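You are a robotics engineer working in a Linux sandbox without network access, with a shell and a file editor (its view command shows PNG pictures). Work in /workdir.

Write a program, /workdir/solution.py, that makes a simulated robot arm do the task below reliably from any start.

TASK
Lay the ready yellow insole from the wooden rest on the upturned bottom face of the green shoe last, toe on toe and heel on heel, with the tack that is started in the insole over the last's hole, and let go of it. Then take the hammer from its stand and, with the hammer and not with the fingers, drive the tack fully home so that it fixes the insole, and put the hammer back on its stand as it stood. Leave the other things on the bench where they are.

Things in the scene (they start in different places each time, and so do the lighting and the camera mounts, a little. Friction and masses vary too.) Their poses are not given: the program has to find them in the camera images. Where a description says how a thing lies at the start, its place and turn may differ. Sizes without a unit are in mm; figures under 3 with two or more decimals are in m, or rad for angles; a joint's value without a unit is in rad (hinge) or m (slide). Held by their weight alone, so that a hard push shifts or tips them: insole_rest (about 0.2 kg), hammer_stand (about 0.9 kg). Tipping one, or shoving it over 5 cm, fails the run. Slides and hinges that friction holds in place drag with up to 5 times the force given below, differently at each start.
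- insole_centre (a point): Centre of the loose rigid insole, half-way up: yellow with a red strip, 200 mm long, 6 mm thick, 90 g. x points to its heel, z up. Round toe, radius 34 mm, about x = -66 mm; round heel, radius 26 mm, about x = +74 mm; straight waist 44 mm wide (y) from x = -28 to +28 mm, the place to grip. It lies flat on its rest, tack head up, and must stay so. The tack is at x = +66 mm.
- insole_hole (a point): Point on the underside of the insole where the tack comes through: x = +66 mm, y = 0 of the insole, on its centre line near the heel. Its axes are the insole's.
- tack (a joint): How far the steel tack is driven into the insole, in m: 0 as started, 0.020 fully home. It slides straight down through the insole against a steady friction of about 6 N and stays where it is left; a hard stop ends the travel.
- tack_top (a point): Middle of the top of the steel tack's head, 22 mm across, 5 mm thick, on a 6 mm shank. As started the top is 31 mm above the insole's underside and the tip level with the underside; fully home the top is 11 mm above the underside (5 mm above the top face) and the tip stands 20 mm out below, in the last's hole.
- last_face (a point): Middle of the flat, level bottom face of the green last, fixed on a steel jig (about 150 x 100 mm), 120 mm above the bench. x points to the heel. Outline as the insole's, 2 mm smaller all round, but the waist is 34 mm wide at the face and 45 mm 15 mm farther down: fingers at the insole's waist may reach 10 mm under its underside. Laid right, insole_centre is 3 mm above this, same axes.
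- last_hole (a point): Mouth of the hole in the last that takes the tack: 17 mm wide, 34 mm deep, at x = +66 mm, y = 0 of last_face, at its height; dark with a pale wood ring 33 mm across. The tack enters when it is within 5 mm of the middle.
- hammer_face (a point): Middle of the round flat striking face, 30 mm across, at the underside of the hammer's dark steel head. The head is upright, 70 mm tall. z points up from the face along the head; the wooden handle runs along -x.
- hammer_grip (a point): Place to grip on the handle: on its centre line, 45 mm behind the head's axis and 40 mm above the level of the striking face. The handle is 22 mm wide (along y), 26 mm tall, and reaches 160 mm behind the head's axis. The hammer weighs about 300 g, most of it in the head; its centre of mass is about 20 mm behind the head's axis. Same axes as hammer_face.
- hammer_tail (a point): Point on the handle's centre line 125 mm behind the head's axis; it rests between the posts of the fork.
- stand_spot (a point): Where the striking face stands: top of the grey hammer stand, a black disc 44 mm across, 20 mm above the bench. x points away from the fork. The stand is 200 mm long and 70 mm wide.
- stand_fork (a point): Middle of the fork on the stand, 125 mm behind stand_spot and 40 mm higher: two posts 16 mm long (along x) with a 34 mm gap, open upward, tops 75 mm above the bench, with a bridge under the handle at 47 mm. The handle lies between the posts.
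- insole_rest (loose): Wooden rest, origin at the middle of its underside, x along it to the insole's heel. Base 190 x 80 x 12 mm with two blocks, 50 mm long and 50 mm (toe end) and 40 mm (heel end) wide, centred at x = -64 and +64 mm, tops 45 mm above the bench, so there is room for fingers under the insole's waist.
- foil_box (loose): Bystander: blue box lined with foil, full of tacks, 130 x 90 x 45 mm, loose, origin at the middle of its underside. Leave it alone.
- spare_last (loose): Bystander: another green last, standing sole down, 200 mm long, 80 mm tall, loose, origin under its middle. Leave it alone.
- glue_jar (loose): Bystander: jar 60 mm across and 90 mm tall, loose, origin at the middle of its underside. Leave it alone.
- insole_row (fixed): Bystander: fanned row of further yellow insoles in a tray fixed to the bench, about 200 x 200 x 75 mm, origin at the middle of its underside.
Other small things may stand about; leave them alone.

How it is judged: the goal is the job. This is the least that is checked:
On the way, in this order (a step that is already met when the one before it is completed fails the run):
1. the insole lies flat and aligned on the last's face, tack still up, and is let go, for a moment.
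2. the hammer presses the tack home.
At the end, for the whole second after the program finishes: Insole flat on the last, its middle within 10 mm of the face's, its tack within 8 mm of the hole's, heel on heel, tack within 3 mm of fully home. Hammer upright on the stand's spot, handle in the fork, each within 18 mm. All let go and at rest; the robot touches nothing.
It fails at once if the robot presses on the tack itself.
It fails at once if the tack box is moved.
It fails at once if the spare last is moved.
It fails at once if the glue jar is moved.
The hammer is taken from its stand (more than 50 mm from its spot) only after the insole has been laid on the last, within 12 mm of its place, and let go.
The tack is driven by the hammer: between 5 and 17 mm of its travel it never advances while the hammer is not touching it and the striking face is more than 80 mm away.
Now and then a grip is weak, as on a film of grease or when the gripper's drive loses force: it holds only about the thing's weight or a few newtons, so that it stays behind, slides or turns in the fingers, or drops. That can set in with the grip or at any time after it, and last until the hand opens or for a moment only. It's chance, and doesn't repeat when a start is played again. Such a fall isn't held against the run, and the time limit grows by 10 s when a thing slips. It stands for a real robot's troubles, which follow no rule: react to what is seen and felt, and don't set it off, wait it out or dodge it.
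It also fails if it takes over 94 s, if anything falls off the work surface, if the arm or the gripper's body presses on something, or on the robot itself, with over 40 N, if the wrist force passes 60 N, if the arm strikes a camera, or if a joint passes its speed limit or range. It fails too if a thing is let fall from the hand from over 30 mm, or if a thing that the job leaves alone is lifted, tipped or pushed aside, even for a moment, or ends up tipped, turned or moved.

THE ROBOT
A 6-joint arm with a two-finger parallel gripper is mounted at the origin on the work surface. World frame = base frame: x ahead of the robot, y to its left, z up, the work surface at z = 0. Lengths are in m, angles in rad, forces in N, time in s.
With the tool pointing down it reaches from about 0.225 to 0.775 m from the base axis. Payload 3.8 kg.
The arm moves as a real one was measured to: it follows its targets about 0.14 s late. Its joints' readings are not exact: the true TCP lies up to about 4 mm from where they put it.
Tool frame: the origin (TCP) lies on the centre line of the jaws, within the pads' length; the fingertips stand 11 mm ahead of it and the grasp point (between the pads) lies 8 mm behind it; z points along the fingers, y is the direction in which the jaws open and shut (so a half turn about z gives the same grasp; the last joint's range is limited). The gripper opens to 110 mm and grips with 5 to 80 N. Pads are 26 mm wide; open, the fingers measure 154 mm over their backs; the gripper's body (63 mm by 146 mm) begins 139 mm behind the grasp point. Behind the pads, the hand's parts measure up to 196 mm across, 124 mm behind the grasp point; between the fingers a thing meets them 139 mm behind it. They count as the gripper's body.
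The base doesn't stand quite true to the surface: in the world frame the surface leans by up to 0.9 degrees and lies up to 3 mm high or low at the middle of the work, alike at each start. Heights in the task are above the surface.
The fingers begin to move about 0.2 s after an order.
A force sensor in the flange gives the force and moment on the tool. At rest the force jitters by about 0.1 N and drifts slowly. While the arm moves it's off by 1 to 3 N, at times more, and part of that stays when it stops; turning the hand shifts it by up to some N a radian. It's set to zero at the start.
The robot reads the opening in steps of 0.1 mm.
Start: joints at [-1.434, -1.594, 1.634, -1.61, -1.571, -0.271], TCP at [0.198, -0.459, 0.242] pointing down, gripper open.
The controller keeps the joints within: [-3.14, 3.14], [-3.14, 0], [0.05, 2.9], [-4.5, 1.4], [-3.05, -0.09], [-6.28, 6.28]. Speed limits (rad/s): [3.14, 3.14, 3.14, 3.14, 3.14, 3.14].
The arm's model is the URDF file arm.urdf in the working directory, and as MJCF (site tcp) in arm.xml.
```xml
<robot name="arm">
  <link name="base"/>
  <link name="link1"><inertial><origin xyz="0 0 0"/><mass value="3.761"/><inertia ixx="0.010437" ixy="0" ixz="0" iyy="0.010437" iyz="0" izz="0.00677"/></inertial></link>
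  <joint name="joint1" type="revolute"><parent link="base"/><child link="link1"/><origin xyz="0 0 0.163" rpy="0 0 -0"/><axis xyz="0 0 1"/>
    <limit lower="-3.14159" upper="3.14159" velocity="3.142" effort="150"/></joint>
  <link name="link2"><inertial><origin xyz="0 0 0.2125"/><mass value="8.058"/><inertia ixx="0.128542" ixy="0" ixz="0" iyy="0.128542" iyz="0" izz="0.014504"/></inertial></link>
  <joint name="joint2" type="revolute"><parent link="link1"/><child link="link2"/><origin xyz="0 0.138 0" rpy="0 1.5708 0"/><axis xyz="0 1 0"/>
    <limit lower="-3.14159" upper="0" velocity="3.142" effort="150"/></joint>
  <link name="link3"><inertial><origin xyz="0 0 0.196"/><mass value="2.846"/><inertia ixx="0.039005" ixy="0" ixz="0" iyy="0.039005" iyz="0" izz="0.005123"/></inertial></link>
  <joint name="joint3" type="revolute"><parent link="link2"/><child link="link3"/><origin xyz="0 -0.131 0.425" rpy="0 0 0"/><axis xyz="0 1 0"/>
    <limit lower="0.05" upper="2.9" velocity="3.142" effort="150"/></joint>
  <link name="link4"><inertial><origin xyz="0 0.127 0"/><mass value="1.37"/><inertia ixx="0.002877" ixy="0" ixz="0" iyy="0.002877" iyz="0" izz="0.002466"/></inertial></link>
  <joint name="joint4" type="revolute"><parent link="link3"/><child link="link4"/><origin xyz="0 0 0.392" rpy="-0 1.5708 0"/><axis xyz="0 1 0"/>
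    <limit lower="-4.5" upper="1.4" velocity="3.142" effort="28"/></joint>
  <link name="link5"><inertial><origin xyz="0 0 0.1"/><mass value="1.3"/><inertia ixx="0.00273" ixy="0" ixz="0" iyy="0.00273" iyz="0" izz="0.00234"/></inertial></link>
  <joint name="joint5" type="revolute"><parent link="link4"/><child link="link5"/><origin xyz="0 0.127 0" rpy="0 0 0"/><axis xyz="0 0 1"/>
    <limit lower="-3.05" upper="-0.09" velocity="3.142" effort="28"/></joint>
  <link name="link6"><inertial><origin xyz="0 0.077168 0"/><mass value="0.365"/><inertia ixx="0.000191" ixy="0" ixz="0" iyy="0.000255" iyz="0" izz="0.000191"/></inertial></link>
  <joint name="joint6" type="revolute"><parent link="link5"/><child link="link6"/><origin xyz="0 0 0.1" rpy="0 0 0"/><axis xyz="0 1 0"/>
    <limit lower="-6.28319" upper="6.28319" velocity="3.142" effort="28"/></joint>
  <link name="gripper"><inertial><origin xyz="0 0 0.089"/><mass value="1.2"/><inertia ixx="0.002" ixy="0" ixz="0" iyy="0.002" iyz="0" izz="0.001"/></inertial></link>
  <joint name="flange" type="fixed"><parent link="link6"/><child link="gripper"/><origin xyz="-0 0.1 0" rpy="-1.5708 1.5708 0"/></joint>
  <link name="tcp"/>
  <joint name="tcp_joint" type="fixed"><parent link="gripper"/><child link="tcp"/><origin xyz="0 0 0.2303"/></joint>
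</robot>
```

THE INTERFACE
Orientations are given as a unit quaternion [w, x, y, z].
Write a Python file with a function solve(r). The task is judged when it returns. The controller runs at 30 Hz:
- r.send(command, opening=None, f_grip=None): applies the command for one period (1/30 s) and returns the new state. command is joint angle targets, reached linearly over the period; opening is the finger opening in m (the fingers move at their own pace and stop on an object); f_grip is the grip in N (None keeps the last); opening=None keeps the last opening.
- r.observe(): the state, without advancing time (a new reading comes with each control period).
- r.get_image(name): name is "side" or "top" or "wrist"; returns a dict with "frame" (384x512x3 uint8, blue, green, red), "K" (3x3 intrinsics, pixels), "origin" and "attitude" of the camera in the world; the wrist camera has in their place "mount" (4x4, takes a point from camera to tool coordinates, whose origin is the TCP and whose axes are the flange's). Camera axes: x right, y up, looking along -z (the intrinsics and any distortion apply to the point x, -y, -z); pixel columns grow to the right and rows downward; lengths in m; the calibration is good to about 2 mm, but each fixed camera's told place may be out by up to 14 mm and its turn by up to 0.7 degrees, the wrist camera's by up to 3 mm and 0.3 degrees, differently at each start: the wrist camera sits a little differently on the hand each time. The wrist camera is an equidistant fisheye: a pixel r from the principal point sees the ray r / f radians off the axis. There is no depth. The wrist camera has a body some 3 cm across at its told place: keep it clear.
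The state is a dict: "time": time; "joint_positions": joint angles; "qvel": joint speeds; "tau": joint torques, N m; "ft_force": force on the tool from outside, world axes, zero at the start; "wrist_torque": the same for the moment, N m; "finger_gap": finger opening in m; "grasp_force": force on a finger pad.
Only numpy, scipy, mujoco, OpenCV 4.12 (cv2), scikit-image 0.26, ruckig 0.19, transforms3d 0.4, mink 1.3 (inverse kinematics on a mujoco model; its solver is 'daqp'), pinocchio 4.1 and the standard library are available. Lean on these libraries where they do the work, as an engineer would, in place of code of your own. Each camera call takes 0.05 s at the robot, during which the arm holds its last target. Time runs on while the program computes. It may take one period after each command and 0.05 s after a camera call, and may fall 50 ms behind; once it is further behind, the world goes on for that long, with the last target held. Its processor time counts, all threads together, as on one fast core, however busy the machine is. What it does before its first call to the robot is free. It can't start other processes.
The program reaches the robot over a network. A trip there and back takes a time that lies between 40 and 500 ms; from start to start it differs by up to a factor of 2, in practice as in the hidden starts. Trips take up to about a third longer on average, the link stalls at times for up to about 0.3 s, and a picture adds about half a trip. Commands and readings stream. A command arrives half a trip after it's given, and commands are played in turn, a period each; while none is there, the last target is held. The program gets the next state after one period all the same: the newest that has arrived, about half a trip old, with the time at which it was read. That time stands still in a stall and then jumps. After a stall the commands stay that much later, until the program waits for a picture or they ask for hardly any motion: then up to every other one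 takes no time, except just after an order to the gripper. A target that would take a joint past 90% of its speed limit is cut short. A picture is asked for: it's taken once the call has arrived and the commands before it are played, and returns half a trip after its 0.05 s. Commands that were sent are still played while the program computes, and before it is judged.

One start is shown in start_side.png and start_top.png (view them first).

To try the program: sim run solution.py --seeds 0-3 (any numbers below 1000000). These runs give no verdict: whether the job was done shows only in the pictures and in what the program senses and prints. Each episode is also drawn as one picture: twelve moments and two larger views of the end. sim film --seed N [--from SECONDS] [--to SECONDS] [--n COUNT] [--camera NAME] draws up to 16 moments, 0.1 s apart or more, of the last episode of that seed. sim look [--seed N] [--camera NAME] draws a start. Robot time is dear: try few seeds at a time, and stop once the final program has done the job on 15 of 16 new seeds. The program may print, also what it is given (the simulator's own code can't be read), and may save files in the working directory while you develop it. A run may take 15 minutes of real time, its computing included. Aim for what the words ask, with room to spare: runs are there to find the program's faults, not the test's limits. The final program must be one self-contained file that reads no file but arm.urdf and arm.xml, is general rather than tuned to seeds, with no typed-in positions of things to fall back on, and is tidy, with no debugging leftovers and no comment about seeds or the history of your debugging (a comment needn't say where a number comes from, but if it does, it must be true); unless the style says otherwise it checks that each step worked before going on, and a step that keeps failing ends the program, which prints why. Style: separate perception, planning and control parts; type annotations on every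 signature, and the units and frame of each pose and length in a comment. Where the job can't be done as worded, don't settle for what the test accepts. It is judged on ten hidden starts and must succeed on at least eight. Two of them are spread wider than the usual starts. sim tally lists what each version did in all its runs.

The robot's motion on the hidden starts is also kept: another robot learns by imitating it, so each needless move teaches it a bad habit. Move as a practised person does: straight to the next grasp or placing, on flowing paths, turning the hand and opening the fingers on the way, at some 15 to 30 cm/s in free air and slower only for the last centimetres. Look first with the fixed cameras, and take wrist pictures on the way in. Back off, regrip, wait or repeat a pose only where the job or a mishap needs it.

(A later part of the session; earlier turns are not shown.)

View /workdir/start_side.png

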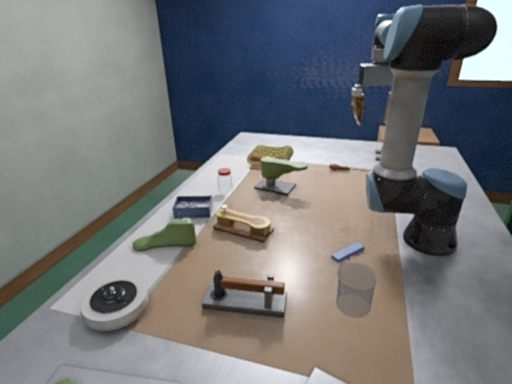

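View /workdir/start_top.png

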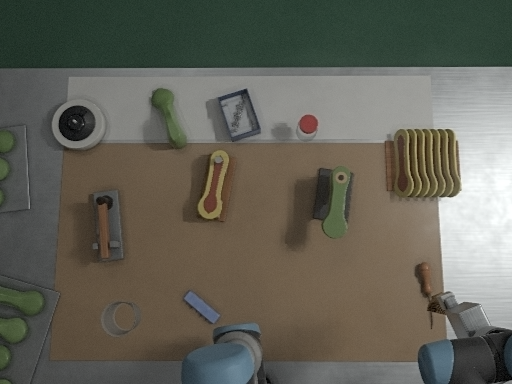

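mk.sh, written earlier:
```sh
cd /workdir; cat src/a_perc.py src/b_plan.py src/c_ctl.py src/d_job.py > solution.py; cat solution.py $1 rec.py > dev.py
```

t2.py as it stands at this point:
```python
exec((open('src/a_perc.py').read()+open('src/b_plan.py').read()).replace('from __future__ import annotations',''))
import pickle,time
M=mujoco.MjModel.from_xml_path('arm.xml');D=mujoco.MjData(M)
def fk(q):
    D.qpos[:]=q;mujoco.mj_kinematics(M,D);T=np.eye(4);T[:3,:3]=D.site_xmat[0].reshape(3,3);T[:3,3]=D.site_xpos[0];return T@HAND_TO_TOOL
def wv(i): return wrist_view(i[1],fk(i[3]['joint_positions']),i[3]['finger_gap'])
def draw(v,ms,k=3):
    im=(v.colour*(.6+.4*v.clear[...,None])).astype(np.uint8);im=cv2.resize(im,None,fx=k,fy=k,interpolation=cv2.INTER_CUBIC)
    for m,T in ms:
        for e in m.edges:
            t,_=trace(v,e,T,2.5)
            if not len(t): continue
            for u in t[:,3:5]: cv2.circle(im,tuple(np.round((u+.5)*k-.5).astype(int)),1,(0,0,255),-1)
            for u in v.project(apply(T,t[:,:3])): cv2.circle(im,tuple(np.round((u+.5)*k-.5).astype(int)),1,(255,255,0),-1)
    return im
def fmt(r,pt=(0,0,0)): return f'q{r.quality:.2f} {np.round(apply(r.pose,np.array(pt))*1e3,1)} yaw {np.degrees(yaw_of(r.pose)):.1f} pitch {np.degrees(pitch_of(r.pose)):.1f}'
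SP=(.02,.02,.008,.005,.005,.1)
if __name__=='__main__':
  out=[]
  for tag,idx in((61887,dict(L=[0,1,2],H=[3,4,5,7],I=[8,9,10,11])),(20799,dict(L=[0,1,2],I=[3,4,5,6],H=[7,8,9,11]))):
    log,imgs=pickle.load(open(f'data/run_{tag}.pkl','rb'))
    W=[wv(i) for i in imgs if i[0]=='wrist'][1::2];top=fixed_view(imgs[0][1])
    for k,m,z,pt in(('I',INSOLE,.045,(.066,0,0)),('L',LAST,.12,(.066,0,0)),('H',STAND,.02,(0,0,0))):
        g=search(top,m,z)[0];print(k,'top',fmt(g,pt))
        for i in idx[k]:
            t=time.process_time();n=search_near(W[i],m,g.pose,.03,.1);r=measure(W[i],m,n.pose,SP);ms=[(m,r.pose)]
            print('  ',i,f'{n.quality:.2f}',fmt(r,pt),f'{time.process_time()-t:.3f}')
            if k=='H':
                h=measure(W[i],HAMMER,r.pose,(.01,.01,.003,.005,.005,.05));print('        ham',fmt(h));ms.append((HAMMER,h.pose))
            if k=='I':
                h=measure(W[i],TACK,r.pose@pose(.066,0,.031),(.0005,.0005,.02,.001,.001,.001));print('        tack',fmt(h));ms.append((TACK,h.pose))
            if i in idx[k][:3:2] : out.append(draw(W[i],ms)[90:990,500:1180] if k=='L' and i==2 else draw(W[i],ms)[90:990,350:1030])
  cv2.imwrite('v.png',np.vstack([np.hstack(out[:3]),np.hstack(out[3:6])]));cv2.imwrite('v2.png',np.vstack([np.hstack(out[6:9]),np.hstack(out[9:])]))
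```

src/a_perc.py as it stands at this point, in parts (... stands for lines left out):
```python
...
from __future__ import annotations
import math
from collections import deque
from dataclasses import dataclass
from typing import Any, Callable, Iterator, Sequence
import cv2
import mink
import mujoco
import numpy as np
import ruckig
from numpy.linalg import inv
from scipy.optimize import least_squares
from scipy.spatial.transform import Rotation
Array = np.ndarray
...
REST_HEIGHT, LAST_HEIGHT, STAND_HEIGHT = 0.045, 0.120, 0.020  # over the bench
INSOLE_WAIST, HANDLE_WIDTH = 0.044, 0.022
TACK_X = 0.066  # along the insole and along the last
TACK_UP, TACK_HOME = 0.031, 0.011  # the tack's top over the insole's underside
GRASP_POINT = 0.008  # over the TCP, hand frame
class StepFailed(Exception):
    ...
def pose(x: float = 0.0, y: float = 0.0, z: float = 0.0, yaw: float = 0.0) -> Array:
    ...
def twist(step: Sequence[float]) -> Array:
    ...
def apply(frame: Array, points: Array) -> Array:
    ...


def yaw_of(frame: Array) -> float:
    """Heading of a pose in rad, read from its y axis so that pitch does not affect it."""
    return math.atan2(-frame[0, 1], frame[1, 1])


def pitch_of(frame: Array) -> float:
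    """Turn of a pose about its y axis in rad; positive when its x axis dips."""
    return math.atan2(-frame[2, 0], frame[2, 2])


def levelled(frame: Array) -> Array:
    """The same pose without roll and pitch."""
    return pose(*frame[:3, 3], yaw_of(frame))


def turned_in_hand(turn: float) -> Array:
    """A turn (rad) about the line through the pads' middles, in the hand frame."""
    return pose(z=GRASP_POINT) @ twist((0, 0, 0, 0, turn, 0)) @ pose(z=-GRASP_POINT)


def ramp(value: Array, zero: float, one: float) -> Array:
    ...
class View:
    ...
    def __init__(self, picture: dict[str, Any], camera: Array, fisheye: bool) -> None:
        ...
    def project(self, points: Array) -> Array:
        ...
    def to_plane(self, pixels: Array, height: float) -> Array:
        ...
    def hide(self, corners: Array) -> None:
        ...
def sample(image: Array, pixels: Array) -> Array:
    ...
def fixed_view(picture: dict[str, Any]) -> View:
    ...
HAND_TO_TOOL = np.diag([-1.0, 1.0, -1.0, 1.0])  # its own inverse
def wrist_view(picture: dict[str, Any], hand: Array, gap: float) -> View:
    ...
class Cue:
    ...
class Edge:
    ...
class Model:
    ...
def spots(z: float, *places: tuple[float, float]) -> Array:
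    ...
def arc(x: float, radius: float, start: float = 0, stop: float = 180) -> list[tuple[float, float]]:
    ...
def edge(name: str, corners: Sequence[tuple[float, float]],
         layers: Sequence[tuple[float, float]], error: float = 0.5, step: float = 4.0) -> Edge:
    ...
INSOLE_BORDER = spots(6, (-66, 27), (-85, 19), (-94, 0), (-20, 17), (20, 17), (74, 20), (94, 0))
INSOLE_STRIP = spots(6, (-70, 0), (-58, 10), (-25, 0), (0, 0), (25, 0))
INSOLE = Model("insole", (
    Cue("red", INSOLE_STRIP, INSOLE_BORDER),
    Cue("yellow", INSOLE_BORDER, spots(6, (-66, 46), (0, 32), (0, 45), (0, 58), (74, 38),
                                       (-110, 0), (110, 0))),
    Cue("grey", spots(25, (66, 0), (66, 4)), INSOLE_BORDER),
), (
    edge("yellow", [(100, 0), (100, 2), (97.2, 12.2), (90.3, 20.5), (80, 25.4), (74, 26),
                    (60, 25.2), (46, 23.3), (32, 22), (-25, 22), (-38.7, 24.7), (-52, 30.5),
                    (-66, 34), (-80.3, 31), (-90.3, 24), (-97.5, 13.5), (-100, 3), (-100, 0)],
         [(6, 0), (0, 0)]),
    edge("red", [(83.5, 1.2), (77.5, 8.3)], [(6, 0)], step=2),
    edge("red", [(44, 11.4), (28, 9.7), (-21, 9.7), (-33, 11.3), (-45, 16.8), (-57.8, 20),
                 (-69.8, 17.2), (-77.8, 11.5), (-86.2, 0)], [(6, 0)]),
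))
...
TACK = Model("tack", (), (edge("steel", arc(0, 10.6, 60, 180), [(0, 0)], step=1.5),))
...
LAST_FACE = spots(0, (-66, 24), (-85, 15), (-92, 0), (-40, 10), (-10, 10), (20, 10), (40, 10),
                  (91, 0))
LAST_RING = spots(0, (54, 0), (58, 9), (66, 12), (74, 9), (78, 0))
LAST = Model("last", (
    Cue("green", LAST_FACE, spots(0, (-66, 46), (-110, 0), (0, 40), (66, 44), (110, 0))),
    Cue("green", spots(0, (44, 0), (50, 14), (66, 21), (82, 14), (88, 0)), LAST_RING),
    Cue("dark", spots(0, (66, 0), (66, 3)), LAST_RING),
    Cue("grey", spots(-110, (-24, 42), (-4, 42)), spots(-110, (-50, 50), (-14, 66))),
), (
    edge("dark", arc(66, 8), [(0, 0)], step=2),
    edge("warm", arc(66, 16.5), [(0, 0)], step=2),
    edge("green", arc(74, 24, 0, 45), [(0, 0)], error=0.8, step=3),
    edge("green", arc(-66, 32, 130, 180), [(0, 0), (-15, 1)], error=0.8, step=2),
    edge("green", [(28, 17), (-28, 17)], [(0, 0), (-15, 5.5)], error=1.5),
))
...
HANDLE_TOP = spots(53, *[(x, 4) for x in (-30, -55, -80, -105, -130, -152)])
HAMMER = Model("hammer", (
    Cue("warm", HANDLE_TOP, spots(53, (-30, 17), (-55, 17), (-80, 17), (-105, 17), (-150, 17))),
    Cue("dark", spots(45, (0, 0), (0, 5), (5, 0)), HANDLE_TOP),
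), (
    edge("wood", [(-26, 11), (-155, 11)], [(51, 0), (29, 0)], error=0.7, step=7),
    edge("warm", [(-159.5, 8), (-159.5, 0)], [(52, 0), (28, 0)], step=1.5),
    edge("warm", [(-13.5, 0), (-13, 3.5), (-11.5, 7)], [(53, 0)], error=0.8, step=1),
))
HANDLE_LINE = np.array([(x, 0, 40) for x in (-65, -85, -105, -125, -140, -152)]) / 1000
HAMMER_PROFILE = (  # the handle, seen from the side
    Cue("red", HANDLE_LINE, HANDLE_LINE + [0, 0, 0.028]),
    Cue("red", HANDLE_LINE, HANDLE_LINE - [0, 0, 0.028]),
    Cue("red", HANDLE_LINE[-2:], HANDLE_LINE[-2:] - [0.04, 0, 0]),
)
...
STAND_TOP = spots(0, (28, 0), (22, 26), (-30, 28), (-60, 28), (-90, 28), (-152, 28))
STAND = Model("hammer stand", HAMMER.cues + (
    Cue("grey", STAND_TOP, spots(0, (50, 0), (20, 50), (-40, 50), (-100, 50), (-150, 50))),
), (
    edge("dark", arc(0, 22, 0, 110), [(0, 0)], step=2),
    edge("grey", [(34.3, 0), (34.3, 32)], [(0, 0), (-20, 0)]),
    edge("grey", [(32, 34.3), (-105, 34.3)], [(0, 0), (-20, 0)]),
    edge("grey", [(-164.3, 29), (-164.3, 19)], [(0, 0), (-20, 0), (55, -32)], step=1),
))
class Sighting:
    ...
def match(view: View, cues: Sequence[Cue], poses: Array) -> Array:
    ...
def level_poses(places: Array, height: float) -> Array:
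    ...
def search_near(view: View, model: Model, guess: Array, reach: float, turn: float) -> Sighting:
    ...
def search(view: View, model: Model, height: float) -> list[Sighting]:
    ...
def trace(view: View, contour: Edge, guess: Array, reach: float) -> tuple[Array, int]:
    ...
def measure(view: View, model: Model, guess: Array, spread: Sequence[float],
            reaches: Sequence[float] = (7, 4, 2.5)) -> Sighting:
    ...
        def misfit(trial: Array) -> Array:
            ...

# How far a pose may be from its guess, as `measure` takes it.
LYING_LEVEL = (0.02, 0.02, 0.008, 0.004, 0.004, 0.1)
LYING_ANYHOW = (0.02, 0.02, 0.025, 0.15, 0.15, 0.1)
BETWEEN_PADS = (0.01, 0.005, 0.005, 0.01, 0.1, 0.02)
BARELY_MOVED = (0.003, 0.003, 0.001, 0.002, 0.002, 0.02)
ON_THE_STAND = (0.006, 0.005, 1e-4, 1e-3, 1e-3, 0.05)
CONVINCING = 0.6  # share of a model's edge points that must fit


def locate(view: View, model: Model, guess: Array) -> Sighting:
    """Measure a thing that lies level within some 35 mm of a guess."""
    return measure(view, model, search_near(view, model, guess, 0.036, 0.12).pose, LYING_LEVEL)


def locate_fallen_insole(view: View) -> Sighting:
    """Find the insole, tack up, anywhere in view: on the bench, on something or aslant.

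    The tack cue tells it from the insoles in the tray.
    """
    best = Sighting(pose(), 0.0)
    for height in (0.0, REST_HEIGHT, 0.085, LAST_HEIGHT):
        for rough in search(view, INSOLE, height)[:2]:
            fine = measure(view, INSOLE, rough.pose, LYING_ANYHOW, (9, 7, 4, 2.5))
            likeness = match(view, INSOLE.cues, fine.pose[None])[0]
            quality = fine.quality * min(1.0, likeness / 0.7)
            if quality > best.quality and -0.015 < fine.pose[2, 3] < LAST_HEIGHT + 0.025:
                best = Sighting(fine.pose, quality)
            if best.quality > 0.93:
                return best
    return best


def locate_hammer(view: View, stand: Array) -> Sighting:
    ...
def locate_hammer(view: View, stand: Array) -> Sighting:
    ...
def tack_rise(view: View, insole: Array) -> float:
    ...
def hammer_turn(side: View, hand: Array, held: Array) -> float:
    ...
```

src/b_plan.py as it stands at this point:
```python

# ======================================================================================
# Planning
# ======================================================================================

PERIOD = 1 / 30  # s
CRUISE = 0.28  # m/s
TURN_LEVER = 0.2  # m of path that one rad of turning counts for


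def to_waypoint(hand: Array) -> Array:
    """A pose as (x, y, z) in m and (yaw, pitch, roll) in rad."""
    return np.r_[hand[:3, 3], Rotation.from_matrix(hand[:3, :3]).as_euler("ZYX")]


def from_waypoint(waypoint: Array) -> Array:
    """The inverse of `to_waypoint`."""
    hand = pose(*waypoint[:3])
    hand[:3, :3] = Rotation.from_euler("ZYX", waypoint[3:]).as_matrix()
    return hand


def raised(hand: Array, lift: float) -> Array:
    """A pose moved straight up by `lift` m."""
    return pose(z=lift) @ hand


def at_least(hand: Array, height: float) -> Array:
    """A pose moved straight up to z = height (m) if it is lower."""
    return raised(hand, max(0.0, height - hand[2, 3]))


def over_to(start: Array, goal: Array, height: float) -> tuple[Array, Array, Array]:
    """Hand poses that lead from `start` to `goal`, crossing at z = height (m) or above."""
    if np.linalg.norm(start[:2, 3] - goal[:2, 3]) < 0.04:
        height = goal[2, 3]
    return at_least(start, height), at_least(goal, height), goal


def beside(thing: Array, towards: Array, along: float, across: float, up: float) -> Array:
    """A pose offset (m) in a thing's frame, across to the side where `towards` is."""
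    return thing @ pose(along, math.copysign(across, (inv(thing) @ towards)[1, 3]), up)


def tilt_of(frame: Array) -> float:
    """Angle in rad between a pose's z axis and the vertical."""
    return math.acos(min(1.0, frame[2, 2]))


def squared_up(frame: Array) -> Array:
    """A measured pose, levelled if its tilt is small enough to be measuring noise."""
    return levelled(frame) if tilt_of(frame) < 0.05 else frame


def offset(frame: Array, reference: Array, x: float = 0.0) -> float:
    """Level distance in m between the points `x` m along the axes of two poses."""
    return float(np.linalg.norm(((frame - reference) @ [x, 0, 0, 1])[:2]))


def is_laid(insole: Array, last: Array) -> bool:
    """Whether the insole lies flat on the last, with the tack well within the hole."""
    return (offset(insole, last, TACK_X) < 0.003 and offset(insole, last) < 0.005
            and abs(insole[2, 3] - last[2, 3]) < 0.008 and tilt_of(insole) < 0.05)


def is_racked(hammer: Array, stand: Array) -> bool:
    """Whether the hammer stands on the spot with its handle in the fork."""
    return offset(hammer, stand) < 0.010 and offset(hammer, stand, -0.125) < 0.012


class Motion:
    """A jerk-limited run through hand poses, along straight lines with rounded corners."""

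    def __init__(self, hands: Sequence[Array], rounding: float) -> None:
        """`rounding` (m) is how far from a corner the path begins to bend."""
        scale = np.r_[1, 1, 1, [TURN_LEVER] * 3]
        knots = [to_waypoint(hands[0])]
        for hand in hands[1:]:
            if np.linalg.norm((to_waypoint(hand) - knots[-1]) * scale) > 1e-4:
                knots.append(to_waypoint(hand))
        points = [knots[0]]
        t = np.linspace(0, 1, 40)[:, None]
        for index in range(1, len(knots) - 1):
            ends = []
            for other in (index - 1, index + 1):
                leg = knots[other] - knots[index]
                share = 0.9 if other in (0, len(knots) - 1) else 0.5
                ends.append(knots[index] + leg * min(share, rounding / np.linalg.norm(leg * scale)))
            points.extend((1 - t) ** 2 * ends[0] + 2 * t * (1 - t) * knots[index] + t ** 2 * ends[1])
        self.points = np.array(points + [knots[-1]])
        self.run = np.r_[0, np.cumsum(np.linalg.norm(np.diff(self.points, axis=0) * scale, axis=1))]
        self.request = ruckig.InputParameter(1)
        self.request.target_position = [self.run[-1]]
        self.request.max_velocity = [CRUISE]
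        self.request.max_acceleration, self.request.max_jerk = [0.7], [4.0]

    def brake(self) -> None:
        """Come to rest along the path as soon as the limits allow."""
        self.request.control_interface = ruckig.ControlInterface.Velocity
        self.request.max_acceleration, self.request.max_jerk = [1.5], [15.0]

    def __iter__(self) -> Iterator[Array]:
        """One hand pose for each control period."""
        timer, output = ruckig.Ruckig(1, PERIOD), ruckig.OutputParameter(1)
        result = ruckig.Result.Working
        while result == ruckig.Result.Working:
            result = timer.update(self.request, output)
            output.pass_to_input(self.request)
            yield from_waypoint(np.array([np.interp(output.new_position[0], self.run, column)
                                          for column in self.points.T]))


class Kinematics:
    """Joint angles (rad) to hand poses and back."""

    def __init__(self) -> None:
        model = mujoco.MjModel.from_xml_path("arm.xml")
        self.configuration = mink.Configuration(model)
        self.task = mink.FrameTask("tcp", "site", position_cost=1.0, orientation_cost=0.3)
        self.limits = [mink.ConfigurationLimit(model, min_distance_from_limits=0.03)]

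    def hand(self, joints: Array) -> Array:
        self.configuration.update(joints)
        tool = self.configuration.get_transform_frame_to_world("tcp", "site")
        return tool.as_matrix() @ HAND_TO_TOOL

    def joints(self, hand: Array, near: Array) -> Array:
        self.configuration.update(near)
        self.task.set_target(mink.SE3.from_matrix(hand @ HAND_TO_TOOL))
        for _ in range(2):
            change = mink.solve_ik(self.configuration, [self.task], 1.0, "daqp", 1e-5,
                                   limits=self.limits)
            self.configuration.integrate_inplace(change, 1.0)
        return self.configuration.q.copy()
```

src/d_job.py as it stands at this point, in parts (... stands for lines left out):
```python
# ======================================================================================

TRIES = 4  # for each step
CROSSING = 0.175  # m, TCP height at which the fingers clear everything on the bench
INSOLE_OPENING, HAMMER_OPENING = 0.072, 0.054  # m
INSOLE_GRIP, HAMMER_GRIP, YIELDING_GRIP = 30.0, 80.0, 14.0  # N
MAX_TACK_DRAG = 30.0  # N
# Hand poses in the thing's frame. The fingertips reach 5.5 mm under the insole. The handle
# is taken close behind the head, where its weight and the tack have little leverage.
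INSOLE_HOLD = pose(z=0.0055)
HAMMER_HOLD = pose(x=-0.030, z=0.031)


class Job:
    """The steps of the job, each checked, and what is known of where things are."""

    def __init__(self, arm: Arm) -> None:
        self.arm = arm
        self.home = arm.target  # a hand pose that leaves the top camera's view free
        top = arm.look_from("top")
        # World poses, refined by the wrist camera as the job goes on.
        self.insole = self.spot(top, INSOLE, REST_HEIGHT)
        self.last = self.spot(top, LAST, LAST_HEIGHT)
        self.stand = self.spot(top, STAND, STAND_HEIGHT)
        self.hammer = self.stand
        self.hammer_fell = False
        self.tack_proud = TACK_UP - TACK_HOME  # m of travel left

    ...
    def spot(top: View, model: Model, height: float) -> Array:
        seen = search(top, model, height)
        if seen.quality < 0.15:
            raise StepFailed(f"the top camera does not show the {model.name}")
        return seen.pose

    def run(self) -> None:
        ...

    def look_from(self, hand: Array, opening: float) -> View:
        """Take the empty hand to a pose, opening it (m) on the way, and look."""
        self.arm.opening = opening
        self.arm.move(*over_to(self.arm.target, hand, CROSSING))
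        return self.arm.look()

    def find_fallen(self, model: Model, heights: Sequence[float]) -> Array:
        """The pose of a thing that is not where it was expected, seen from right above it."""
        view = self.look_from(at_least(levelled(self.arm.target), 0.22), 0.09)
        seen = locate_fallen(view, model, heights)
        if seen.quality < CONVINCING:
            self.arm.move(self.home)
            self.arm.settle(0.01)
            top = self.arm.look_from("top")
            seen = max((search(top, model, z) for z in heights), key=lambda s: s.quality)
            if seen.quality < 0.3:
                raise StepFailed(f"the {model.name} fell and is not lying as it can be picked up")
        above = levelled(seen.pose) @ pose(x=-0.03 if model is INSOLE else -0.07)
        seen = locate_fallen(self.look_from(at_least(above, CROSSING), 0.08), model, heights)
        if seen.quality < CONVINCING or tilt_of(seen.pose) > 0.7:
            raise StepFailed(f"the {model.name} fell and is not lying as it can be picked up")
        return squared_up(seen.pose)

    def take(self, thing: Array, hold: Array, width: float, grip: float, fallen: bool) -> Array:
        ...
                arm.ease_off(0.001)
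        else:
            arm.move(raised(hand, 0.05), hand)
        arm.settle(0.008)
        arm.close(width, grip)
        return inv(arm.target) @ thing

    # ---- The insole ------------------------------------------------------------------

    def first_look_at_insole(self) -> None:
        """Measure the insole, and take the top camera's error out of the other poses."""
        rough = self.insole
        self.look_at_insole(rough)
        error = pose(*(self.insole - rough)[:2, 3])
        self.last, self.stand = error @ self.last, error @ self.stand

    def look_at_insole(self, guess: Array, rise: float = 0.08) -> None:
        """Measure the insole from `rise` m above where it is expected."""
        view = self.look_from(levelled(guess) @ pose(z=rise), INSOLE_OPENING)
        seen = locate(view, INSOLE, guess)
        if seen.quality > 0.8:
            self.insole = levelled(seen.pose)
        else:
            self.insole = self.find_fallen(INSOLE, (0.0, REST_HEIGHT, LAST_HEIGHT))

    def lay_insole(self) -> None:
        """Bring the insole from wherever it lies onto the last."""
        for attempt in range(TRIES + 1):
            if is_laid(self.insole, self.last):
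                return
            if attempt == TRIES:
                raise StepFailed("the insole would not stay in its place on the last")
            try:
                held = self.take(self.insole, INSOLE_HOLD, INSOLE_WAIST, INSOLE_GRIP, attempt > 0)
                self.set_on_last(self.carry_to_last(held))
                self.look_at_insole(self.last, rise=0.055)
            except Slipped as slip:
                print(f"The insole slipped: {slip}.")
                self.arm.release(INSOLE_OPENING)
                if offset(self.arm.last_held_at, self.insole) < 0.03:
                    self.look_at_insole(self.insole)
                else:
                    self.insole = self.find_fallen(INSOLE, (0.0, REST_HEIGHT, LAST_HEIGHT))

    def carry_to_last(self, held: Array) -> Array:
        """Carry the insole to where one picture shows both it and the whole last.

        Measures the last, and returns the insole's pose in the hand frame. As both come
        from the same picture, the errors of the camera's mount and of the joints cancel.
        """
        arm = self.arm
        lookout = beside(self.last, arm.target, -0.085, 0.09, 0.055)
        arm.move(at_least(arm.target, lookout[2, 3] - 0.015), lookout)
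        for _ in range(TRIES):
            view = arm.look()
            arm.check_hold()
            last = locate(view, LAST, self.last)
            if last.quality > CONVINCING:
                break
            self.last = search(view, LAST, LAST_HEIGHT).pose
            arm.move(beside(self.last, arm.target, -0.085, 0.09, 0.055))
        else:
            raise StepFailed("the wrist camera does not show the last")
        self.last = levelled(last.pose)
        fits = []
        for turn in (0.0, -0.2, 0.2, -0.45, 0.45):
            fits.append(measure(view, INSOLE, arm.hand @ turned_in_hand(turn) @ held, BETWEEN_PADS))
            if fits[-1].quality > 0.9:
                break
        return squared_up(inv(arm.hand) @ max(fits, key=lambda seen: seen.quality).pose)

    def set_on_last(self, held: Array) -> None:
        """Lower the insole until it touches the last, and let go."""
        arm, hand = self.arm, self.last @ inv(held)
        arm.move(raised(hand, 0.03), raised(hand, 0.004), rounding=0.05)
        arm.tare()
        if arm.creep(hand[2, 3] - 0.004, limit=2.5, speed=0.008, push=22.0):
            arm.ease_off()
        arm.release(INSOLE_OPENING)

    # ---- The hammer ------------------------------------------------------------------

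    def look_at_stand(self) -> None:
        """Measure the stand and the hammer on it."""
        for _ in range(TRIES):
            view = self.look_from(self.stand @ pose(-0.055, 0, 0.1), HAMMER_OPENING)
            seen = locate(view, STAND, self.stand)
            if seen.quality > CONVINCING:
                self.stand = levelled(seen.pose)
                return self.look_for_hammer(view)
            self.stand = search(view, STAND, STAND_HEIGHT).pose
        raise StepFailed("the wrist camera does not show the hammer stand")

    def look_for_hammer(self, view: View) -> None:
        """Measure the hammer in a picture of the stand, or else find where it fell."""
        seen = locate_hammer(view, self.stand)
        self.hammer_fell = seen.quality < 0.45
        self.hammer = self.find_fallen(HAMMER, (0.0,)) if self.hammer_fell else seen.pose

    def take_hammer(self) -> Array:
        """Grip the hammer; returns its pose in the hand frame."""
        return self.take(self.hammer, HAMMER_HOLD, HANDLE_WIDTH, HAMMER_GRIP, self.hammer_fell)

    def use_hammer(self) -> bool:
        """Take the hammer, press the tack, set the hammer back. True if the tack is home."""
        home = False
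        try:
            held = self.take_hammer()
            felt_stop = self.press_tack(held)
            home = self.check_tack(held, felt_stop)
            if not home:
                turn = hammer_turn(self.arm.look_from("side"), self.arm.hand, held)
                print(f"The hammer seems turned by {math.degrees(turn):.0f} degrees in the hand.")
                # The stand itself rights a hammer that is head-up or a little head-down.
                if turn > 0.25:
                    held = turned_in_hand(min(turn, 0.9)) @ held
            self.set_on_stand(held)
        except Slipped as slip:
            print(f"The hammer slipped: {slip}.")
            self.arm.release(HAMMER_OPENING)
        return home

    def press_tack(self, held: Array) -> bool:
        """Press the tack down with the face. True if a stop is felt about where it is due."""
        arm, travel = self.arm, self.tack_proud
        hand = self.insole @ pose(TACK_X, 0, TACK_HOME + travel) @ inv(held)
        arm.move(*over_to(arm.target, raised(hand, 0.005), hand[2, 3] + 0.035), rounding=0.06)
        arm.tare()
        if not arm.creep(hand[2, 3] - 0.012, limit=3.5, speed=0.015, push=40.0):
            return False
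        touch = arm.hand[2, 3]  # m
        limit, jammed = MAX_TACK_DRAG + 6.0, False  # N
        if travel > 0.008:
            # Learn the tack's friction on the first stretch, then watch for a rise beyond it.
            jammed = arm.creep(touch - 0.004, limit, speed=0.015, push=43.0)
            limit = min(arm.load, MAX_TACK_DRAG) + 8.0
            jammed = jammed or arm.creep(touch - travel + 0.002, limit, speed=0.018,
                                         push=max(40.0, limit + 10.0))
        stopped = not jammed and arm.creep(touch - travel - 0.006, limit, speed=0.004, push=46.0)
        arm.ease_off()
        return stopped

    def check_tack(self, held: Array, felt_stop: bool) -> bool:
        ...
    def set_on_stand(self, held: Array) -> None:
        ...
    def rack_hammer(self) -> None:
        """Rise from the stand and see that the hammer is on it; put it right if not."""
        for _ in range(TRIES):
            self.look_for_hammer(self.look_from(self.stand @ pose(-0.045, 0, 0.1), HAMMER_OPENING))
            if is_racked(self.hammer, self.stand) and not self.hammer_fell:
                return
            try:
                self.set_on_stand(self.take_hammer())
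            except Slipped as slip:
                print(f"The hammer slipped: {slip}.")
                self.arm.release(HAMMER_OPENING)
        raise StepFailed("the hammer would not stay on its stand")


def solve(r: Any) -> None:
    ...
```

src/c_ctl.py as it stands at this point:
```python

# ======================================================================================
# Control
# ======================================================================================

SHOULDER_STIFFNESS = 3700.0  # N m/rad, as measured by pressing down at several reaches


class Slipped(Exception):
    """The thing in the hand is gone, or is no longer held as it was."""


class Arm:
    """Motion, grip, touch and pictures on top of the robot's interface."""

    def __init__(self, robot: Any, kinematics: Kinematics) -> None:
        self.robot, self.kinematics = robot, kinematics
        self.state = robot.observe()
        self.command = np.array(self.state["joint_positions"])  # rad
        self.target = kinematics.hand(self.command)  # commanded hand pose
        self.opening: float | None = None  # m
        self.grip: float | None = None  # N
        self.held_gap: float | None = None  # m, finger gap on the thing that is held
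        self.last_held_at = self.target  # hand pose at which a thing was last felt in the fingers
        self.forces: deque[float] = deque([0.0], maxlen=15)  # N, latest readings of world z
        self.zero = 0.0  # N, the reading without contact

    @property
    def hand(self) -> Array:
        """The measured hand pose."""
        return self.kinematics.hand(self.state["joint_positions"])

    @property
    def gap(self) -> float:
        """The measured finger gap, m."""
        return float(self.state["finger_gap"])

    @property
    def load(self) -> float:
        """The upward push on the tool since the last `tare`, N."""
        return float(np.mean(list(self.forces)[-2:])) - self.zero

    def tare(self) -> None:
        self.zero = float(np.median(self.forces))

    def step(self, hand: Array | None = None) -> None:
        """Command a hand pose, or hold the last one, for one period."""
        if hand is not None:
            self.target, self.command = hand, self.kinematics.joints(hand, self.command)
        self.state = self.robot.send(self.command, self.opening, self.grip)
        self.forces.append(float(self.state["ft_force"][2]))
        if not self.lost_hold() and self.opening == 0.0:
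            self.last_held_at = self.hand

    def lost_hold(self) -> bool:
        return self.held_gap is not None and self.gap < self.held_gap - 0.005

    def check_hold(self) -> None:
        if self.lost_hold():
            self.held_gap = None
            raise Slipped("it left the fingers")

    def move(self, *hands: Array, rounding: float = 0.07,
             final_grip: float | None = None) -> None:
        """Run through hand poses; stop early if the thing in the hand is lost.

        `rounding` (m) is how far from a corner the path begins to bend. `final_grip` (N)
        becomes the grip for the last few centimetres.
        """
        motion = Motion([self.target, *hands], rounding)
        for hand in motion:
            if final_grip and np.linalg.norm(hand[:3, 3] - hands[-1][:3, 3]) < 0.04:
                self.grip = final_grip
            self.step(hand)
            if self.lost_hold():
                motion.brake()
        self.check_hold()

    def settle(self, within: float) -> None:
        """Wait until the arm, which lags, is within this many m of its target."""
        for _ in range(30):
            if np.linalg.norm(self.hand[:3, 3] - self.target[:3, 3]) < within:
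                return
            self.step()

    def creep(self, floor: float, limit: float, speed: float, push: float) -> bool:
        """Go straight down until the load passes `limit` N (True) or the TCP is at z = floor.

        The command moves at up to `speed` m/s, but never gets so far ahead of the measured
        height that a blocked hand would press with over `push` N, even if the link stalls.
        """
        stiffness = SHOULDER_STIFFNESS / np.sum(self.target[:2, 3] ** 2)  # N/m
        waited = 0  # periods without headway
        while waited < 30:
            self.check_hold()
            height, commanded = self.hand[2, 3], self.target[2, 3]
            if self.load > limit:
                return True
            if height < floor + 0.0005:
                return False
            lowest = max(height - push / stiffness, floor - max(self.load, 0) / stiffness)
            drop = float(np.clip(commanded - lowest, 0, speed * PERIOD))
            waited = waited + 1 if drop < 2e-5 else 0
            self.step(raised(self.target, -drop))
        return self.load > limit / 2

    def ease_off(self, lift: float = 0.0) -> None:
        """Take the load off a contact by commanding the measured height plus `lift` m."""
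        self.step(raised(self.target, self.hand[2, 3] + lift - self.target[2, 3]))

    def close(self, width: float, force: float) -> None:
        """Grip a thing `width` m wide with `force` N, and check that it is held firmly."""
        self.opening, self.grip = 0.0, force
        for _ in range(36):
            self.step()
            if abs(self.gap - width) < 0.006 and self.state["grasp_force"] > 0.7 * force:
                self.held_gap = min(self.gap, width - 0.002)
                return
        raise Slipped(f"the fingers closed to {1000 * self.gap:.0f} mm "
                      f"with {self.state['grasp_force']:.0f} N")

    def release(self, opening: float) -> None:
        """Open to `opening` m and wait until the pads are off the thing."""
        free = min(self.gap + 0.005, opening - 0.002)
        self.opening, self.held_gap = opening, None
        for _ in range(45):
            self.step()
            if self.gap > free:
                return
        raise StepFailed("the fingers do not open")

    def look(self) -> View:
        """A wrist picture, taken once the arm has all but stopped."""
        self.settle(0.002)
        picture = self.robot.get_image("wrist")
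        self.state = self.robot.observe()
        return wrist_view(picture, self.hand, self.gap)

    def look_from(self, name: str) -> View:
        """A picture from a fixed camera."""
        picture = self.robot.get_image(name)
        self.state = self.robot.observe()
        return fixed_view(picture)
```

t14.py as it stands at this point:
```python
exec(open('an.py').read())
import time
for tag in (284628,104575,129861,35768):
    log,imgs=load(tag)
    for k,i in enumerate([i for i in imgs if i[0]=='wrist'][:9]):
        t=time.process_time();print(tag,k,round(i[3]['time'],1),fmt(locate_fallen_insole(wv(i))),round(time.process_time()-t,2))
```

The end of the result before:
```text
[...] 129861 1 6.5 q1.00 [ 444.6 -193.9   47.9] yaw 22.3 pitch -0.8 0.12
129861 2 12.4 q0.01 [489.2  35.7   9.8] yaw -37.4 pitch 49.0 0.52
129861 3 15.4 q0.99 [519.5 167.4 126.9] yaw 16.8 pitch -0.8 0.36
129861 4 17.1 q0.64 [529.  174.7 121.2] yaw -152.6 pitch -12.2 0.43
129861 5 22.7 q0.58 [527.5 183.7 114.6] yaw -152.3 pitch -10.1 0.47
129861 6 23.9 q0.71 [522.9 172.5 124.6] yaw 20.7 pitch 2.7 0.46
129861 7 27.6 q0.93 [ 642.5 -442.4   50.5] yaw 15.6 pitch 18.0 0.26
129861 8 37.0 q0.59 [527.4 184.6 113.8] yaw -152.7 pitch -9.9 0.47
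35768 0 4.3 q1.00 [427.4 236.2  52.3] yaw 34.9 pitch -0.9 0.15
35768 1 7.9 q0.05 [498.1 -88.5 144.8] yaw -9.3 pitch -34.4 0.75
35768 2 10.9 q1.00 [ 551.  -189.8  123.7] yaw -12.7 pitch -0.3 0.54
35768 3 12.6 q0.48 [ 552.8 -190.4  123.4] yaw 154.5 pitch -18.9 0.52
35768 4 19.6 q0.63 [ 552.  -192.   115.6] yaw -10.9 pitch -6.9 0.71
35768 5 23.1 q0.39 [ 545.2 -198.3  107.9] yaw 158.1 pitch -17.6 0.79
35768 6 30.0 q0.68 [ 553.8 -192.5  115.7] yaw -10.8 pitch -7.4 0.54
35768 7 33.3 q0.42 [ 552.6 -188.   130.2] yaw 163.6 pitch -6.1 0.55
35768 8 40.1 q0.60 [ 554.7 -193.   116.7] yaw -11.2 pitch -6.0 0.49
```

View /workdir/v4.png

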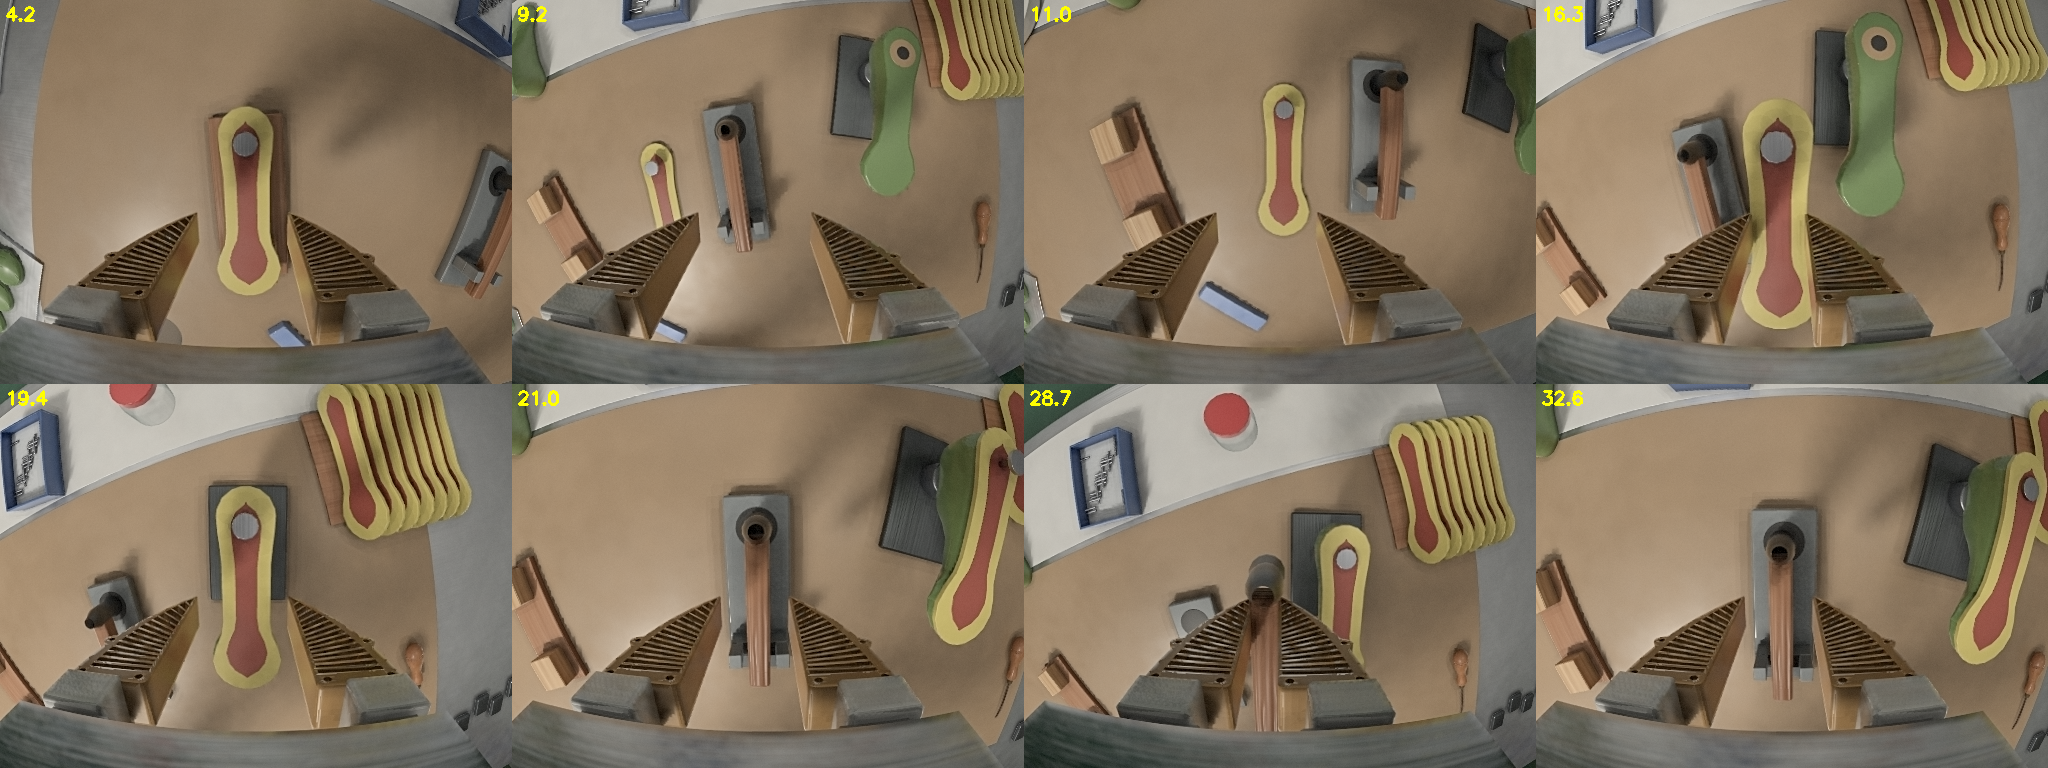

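```bash
cd /workdir; python - <<'E'
p='src/a_perc.py';s=open(p).read()
s=s.replace('''def locate_fallen_insole(view: View) -> Sighting:
    """Find the insole, tack up, anywhere in view: on the bench, on something or aslant.

    The tack cue tells it from the insoles in the tray.
    """
''','''def locate_fallen_insole(view: View, lost_at: Array) -> Sighting:
    """Find the insole near the pose where it was lost: on the bench, on something or aslant.

    The insoles in the tray are told from it by their steep tilt and their lack of a tack.
    """
''')
s=s.replace('''            if quality > best.quality and -0.015 < fine.pose[2, 3] < LAST_HEIGHT + 0.025:
''','''            plausible = (-0.015 < fine.pose[2, 3] < LAST_HEIGHT + 0.025
                         and tilt_of(fine.pose) < 0.6 and offset(fine.pose, lost_at) < FALL_RANGE)
            if plausible and quality > best.quality:
''')
s=s.replace("CONVINCING =","FALL_RANGE = 0.25  # m, how far from the hand a dropped insole is looked for\nCONVINCING =")
a=s.index('def pitch_of');b=s.index('def levelled')
s=s[:a]+'''def tilt_of(frame: Array) -> float:
    """Angle in rad between a pose's z axis and the vertical."""
    return math.acos(min(1.0, frame[2, 2]))


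def offset(frame: Array, reference: Array, x: float = 0.0) -> float:
    """Level distance in m between the points `x` m along the axes of two poses."""
    return float(np.linalg.norm(((frame - reference) @ [x, 0, 0, 1])[:2]))


'''+s[b:]
s=s.replace('''def turned_in_hand''','''def squared_up(frame: Array) -> Array:
    """A measured pose, levelled if its tilt is small enough to be measuring noise."""
    return levelled(frame) if tilt_of(frame) < 0.05 else frame


def turned_in_hand''')
open(p,'w').write(s)
p='src/b_plan.py';s=open(p).read()
a=s.index('def tilt_of');b=s.index('def is_laid');s=s[:a]+s[b:]
open(p,'w').write(s)
t=open('t2.py').read();open('t2.py','w').write(t.replace("import pickle,time","import pickle,time\ndef pitch_of(f): return math.atan2(-f[2,0],f[2,2])"))

p='src/d_job.py';s=open(p).read()
s=s.replace("seen = search(top, model, height)\n","seen = search(top, model, height)[0]\n")
s=s.replace("search(view, LAST, LAST_HEIGHT).pose","search(view, LAST, LAST_HEIGHT)[0].pose").replace("search(view, STAND, STAND_HEIGHT).pose","search(view, STAND, STAND_HEIGHT)[0].pose")
s=s.replace("        self.hammer_fell = False\n","        self.insole_fell = False\n")
a=s.index("    def find_fallen(");b=s.index("    # ---- The insole")
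s=s[:a]+s[b:]
a=s.index("    def look_at_insole(");b=s.index("    def carry_to_last")
s=s[:a]+'''    def look_at_insole(self, guess: Array, rise: float = 0.08) -> None:
        """Measure the insole from `rise` m above where it is expected."""
        view = self.look_from(levelled(guess) @ pose(z=rise), INSOLE_OPENING)
        seen = locate(view, INSOLE, guess)
        if seen.quality > 0.85:
            self.insole = levelled(seen.pose)
        else:
            self.find_insole(guess)

    def find_insole(self, lost_at: Array) -> None:
        """Search for the insole around a pose, by the top camera if the wrist's fails."""
        guess = lost_at
        for _ in range(TRIES - 1):
            view = self.look_from(at_least(levelled(guess) @ pose(x=-0.05), 0.19), 0.09)
            seen = locate_fallen_insole(view, lost_at)
            if seen.quality > 0.8 and offset(seen.pose, guess) < 0.08:
                self.insole, self.insole_fell = squared_up(seen.pose), True
                return
            if seen.quality < CONVINCING:
                self.arm.move(self.parked)
                self.arm.settle(0.01)
                seen = search(self.arm.look_from("top"), INSOLE, REST_HEIGHT / 2)[0]
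                if seen.quality < 0.4 or offset(seen.pose, lost_at) > FALL_RANGE:
                    break
            guess = seen.pose
        raise StepFailed("the insole is not lying tack up anywhere that it can be picked up")

    def lay_insole(self) -> None:
        """Bring the insole from wherever it lies onto the last."""
        for attempt in range(TRIES + 1):
            if is_laid(self.insole, self.last):
                return
            if attempt == TRIES:
                raise StepFailed("the insole would not stay in its place on the last")
            try:
                self.set_on_last(self.carry_to_last(self.take_insole()))
                self.look_at_insole(self.last, rise=0.055)
            except Slipped as slip:
                print(f"The insole slipped: {slip}.")
                self.arm.release(INSOLE_OPENING)
                lost_at = self.arm.last_held_at
                if offset(lost_at, self.insole) < 0.03 and not self.insole_fell:
                    self.look_at_insole(self.insole)
                else:
                    self.find_insole(lost_at)

    def take_insole(self) -> Array:
        """Grip the insole by its waist; returns its pose in the hand frame."""
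        arm = self.arm
        on_last = self.insole[2, 3] > LAST_HEIGHT - 0.015
        hand = self.insole @ (SHALLOW_HOLD if on_last else INSOLE_HOLD)
        if self.insole_fell:  # the fingertips may meet whatever it has landed on
            arm.opening = INSOLE_WAIST + 0.018
            arm.move(*over_to(arm.target, raised(hand, 0.025), CROSSING))
            arm.tare()
            if arm.creep(hand[2, 3], limit=3.0, speed=0.012, push=30.0):
                arm.ease_off(0.001)
        else:
            arm.move(raised(hand, 0.045), hand)
        arm.close(INSOLE_WAIST, INSOLE_GRIP)
        return inv(arm.target) @ self.insole

'''+s[b:]
s=s.replace('''            arm.ease_off()
        arm.release(INSOLE_OPENING)
''','''            arm.ease_off()
        arm.release(INSOLE_OPENING)
        self.insole_fell = False
''')
s=s.replace("self.home = arm.target","self.parked = arm.target")
a=s.index("    def look_for_hammer");b=s.index("    def use_hammer")
s=s[:a]+'''    def measure_hammer(self, view: View) -> None:
        """Measure the hammer in a picture of the stand."""
        seen = locate_hammer(view, self.stand)
        if seen.quality < 0.5:
            raise StepFailed("the hammer is not upright on its stand, and I cannot right it")
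        self.hammer = seen.pose

    def take_hammer(self) -> Array:
        """Grip the hammer by its handle; returns its pose in the hand frame."""
        hand = self.hammer @ HAMMER_HOLD
        self.arm.move(raised(hand, 0.055), hand)
        self.arm.close(HANDLE_WIDTH, HAMMER_GRIP)
        return inv(HAMMER_HOLD)

'''+s[b:]
s=s.replace("return self.look_for_hammer(view)","self.measure_hammer(view)\n                return").replace("look_for_hammer","measure_hammer").replace(" and not self.hammer_fell:\n                return",":\n                return")
s=s.replace('''# Hand poses in the thing's frame. The fingertips reach 5.5 mm under the insole. The handle
# is taken close behind the head, where its weight and the tack have little leverage.
INSOLE_HOLD = pose(z=0.0055)
HAMMER_HOLD = pose(x=-0.030, z=0.031)
''','''# Hand poses in the thing's own frame.
INSOLE_HOLD = pose(z=0.0055)  # the fingertips reach 5.5 mm under the insole
SHALLOW_HOLD = pose(z=0.009)  # 2 mm under it, for taking it off the last again
HAMMER_HOLD = pose(x=-0.030, z=0.031)  # near the head: its weight and the tack get little leverage
''')
open(p,'w').write(s)
p='src/c_ctl.py';s=open(p).read()
s=s.replace('''        self.opening, self.grip = 0.0, force
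''','''        self.settle(0.008)  # the fingers start late, by which time the arm has arrived
        self.opening, self.grip = 0.0, force
''')
open(p,'w').write(s)
E
sed -i 's/locate_fallen_insole(wv(i))/locate_fallen_insole(wv(i),fk(i[3]["joint_positions"]))/' t14.py; python t14.py | awk '$4>"q0.5"'
sed -i 's/^_PLAN=.*/_PLAN={4575:(30,0.42),56509:(30,0.10),84628:(30,0.27),29861:(30,0.2),72205:(30,0.30)}/' hook.py; sh mk.sh hook.py;  sim run dev.py --seeds 9,10,11,14 | grep -v drawn
```

```text
284628 0 4.4 q1.00 [613.1 196.1  51.3] yaw 29.5 pitch -0.8 0.19
284628 1 9.2 q0.99 [ 497.5 -116.8    1.5] yaw 16.7 pitch 0.1 0.15
104575 0 4.2 q1.00 [441.9 252.8  49.9] yaw 13.7 pitch -0.4 0.18
104575 2 11.0 q1.00 [451.7  44.3   1.9] yaw -3.3 pitch 0.5 0.17
104575 4 19.4 q1.00 [ 539.7 -279.6  120.8] yaw -15.8 pitch -0.2 0.58
104575 5 21.0 q0.93 [ 539.3 -280.4  119. ] yaw -15.7 pitch 0.1 0.63
104575 6 28.7 q0.79 [ 540.6 -282.1  110.7] yaw -14.2 pitch -7.8 0.79
129861 0 3.1 q1.00 [ 443.9 -191.8   47.6] yaw 22.3 pitch -0.7 0.13
129861 1 6.5 q1.00 [ 444.6 -193.9   47.9] yaw 22.3 pitch -0.8 0.12
129861 3 15.4 q0.99 [519.5 167.4 126.9] yaw 16.8 pitch -0.8 0.42
129861 4 17.1 q0.64 [529.  174.7 121.2] yaw -152.6 pitch -12.2 0.53
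129861 5 22.7 q0.58 [527.5 183.7 114.6] yaw -152.3 pitch -10.1 0.58
129861 6 23.9 q0.71 [522.9 172.5 124.6] yaw 20.7 pitch 2.7 0.56
129861 8 37.0 q0.59 [527.4 184.6 113.8] yaw -152.7 pitch -9.9 0.62
35768 0 4.3 q1.00 [427.4 236.2  52.3] yaw 34.9 pitch -0.9 0.15
35768 2 10.9 q1.00 [ 551.  -189.8  123.7] yaw -12.7 pitch -0.3 0.52
35768 4 19.6 q0.63 [ 552.  -192.   115.6] yaw -10.9 pitch -6.9 0.77
35768 6 30.0 q0.68 [ 553.8 -192.5  115.7] yaw -10.8 pitch -7.4 0.78
35768 8 40.1 q0.60 [ 554.7 -193.   116.7] yaw -11.2 pitch -6.0 0.7
seed 9: ran (34.08 s, 0.41 s of it while the program computed)
  peaks (forces smoothed over 0.04 s; joint_speed as a share of its limit): {'wrist_N': 19.63, 'joint_speed': 0.35}
  printed:
    INJECT 7.05
    The insole slipped: it left the fingers.
    The tack is seen 1.1 mm from home; stop felt: True.
    Done: the insole is tacked to the last and the hammer is on its stand.
    tag 384628 [(5.6, 41.3, 30), (7.3, 44.0, 0), (30.4, 21.1, 14)]
seed 10: stopped at 11.16 s: the force at the wrist passed 60 N (11.16 s, 0.32 s of it while the program computed)
  peaks (forces smoothed over 0.04 s; joint_speed as a share of its limit): {'wrist_N': 70.56, 'joint_speed': 0.27}
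  printed:
    INJECT 7.925
    The insole slipped: it left the fingers.
    tag 204575 [(5.8, 41.3, 30), (8.3, 41.9, 12), (8.3, 44.0, 0)]
seed 11: ran (35.89 s, 0.37 s of it while the program computed)
  peaks (forces smoothed over 0.04 s; joint_speed as a share of its limit): {'wrist_N': 18.35, 'joint_speed': 0.36}
  printed:
    INJECT 5.425
    The insole slipped: it left the fingers.
    The hammer slipped: it left the fingers.
    The tack is seen -1.7 mm from home; stop felt: True.
    Done: the insole is tacked to the last and the hammer is on its stand.
    tag 256509 [(5.8, 42.5, 4), (5.8, 44.3, 0), (20.4, 18.6, 81), (20.4, 19.7, 33), (20.5, 21.1, 13), (20.8, 19.7, 9), (20.9, 14.3, 0), (32.1, 20.0, 13), (32.1, 21.1, 14)]
seed 14: ran (44.56 s, 1.08 s of it while the program computed)
  peaks (forces smoothed over 0.04 s; joint_speed as a share of its limit): {'wrist_N': 24.3, 'joint_speed': 0.67}
  printed:
    INJECT 5.5917
    The insole slipped: it left the fingers.
    The tack is seen 16.4 mm from home; stop felt: False.
    The hammer seems turned by 30 degrees in the hand.
    Stopped: the wrist camera does not show the hammer stand.
    tag 229861 [(5.9, 43.2, 3), (5.9, 44.5, 0), (13.7, 41.4, 30), (14.8, 39.7, 32), (15.0, 37.4, 30), (27.4, 21.0, 13), (35.1, 38.8, 30)]
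4 run
```

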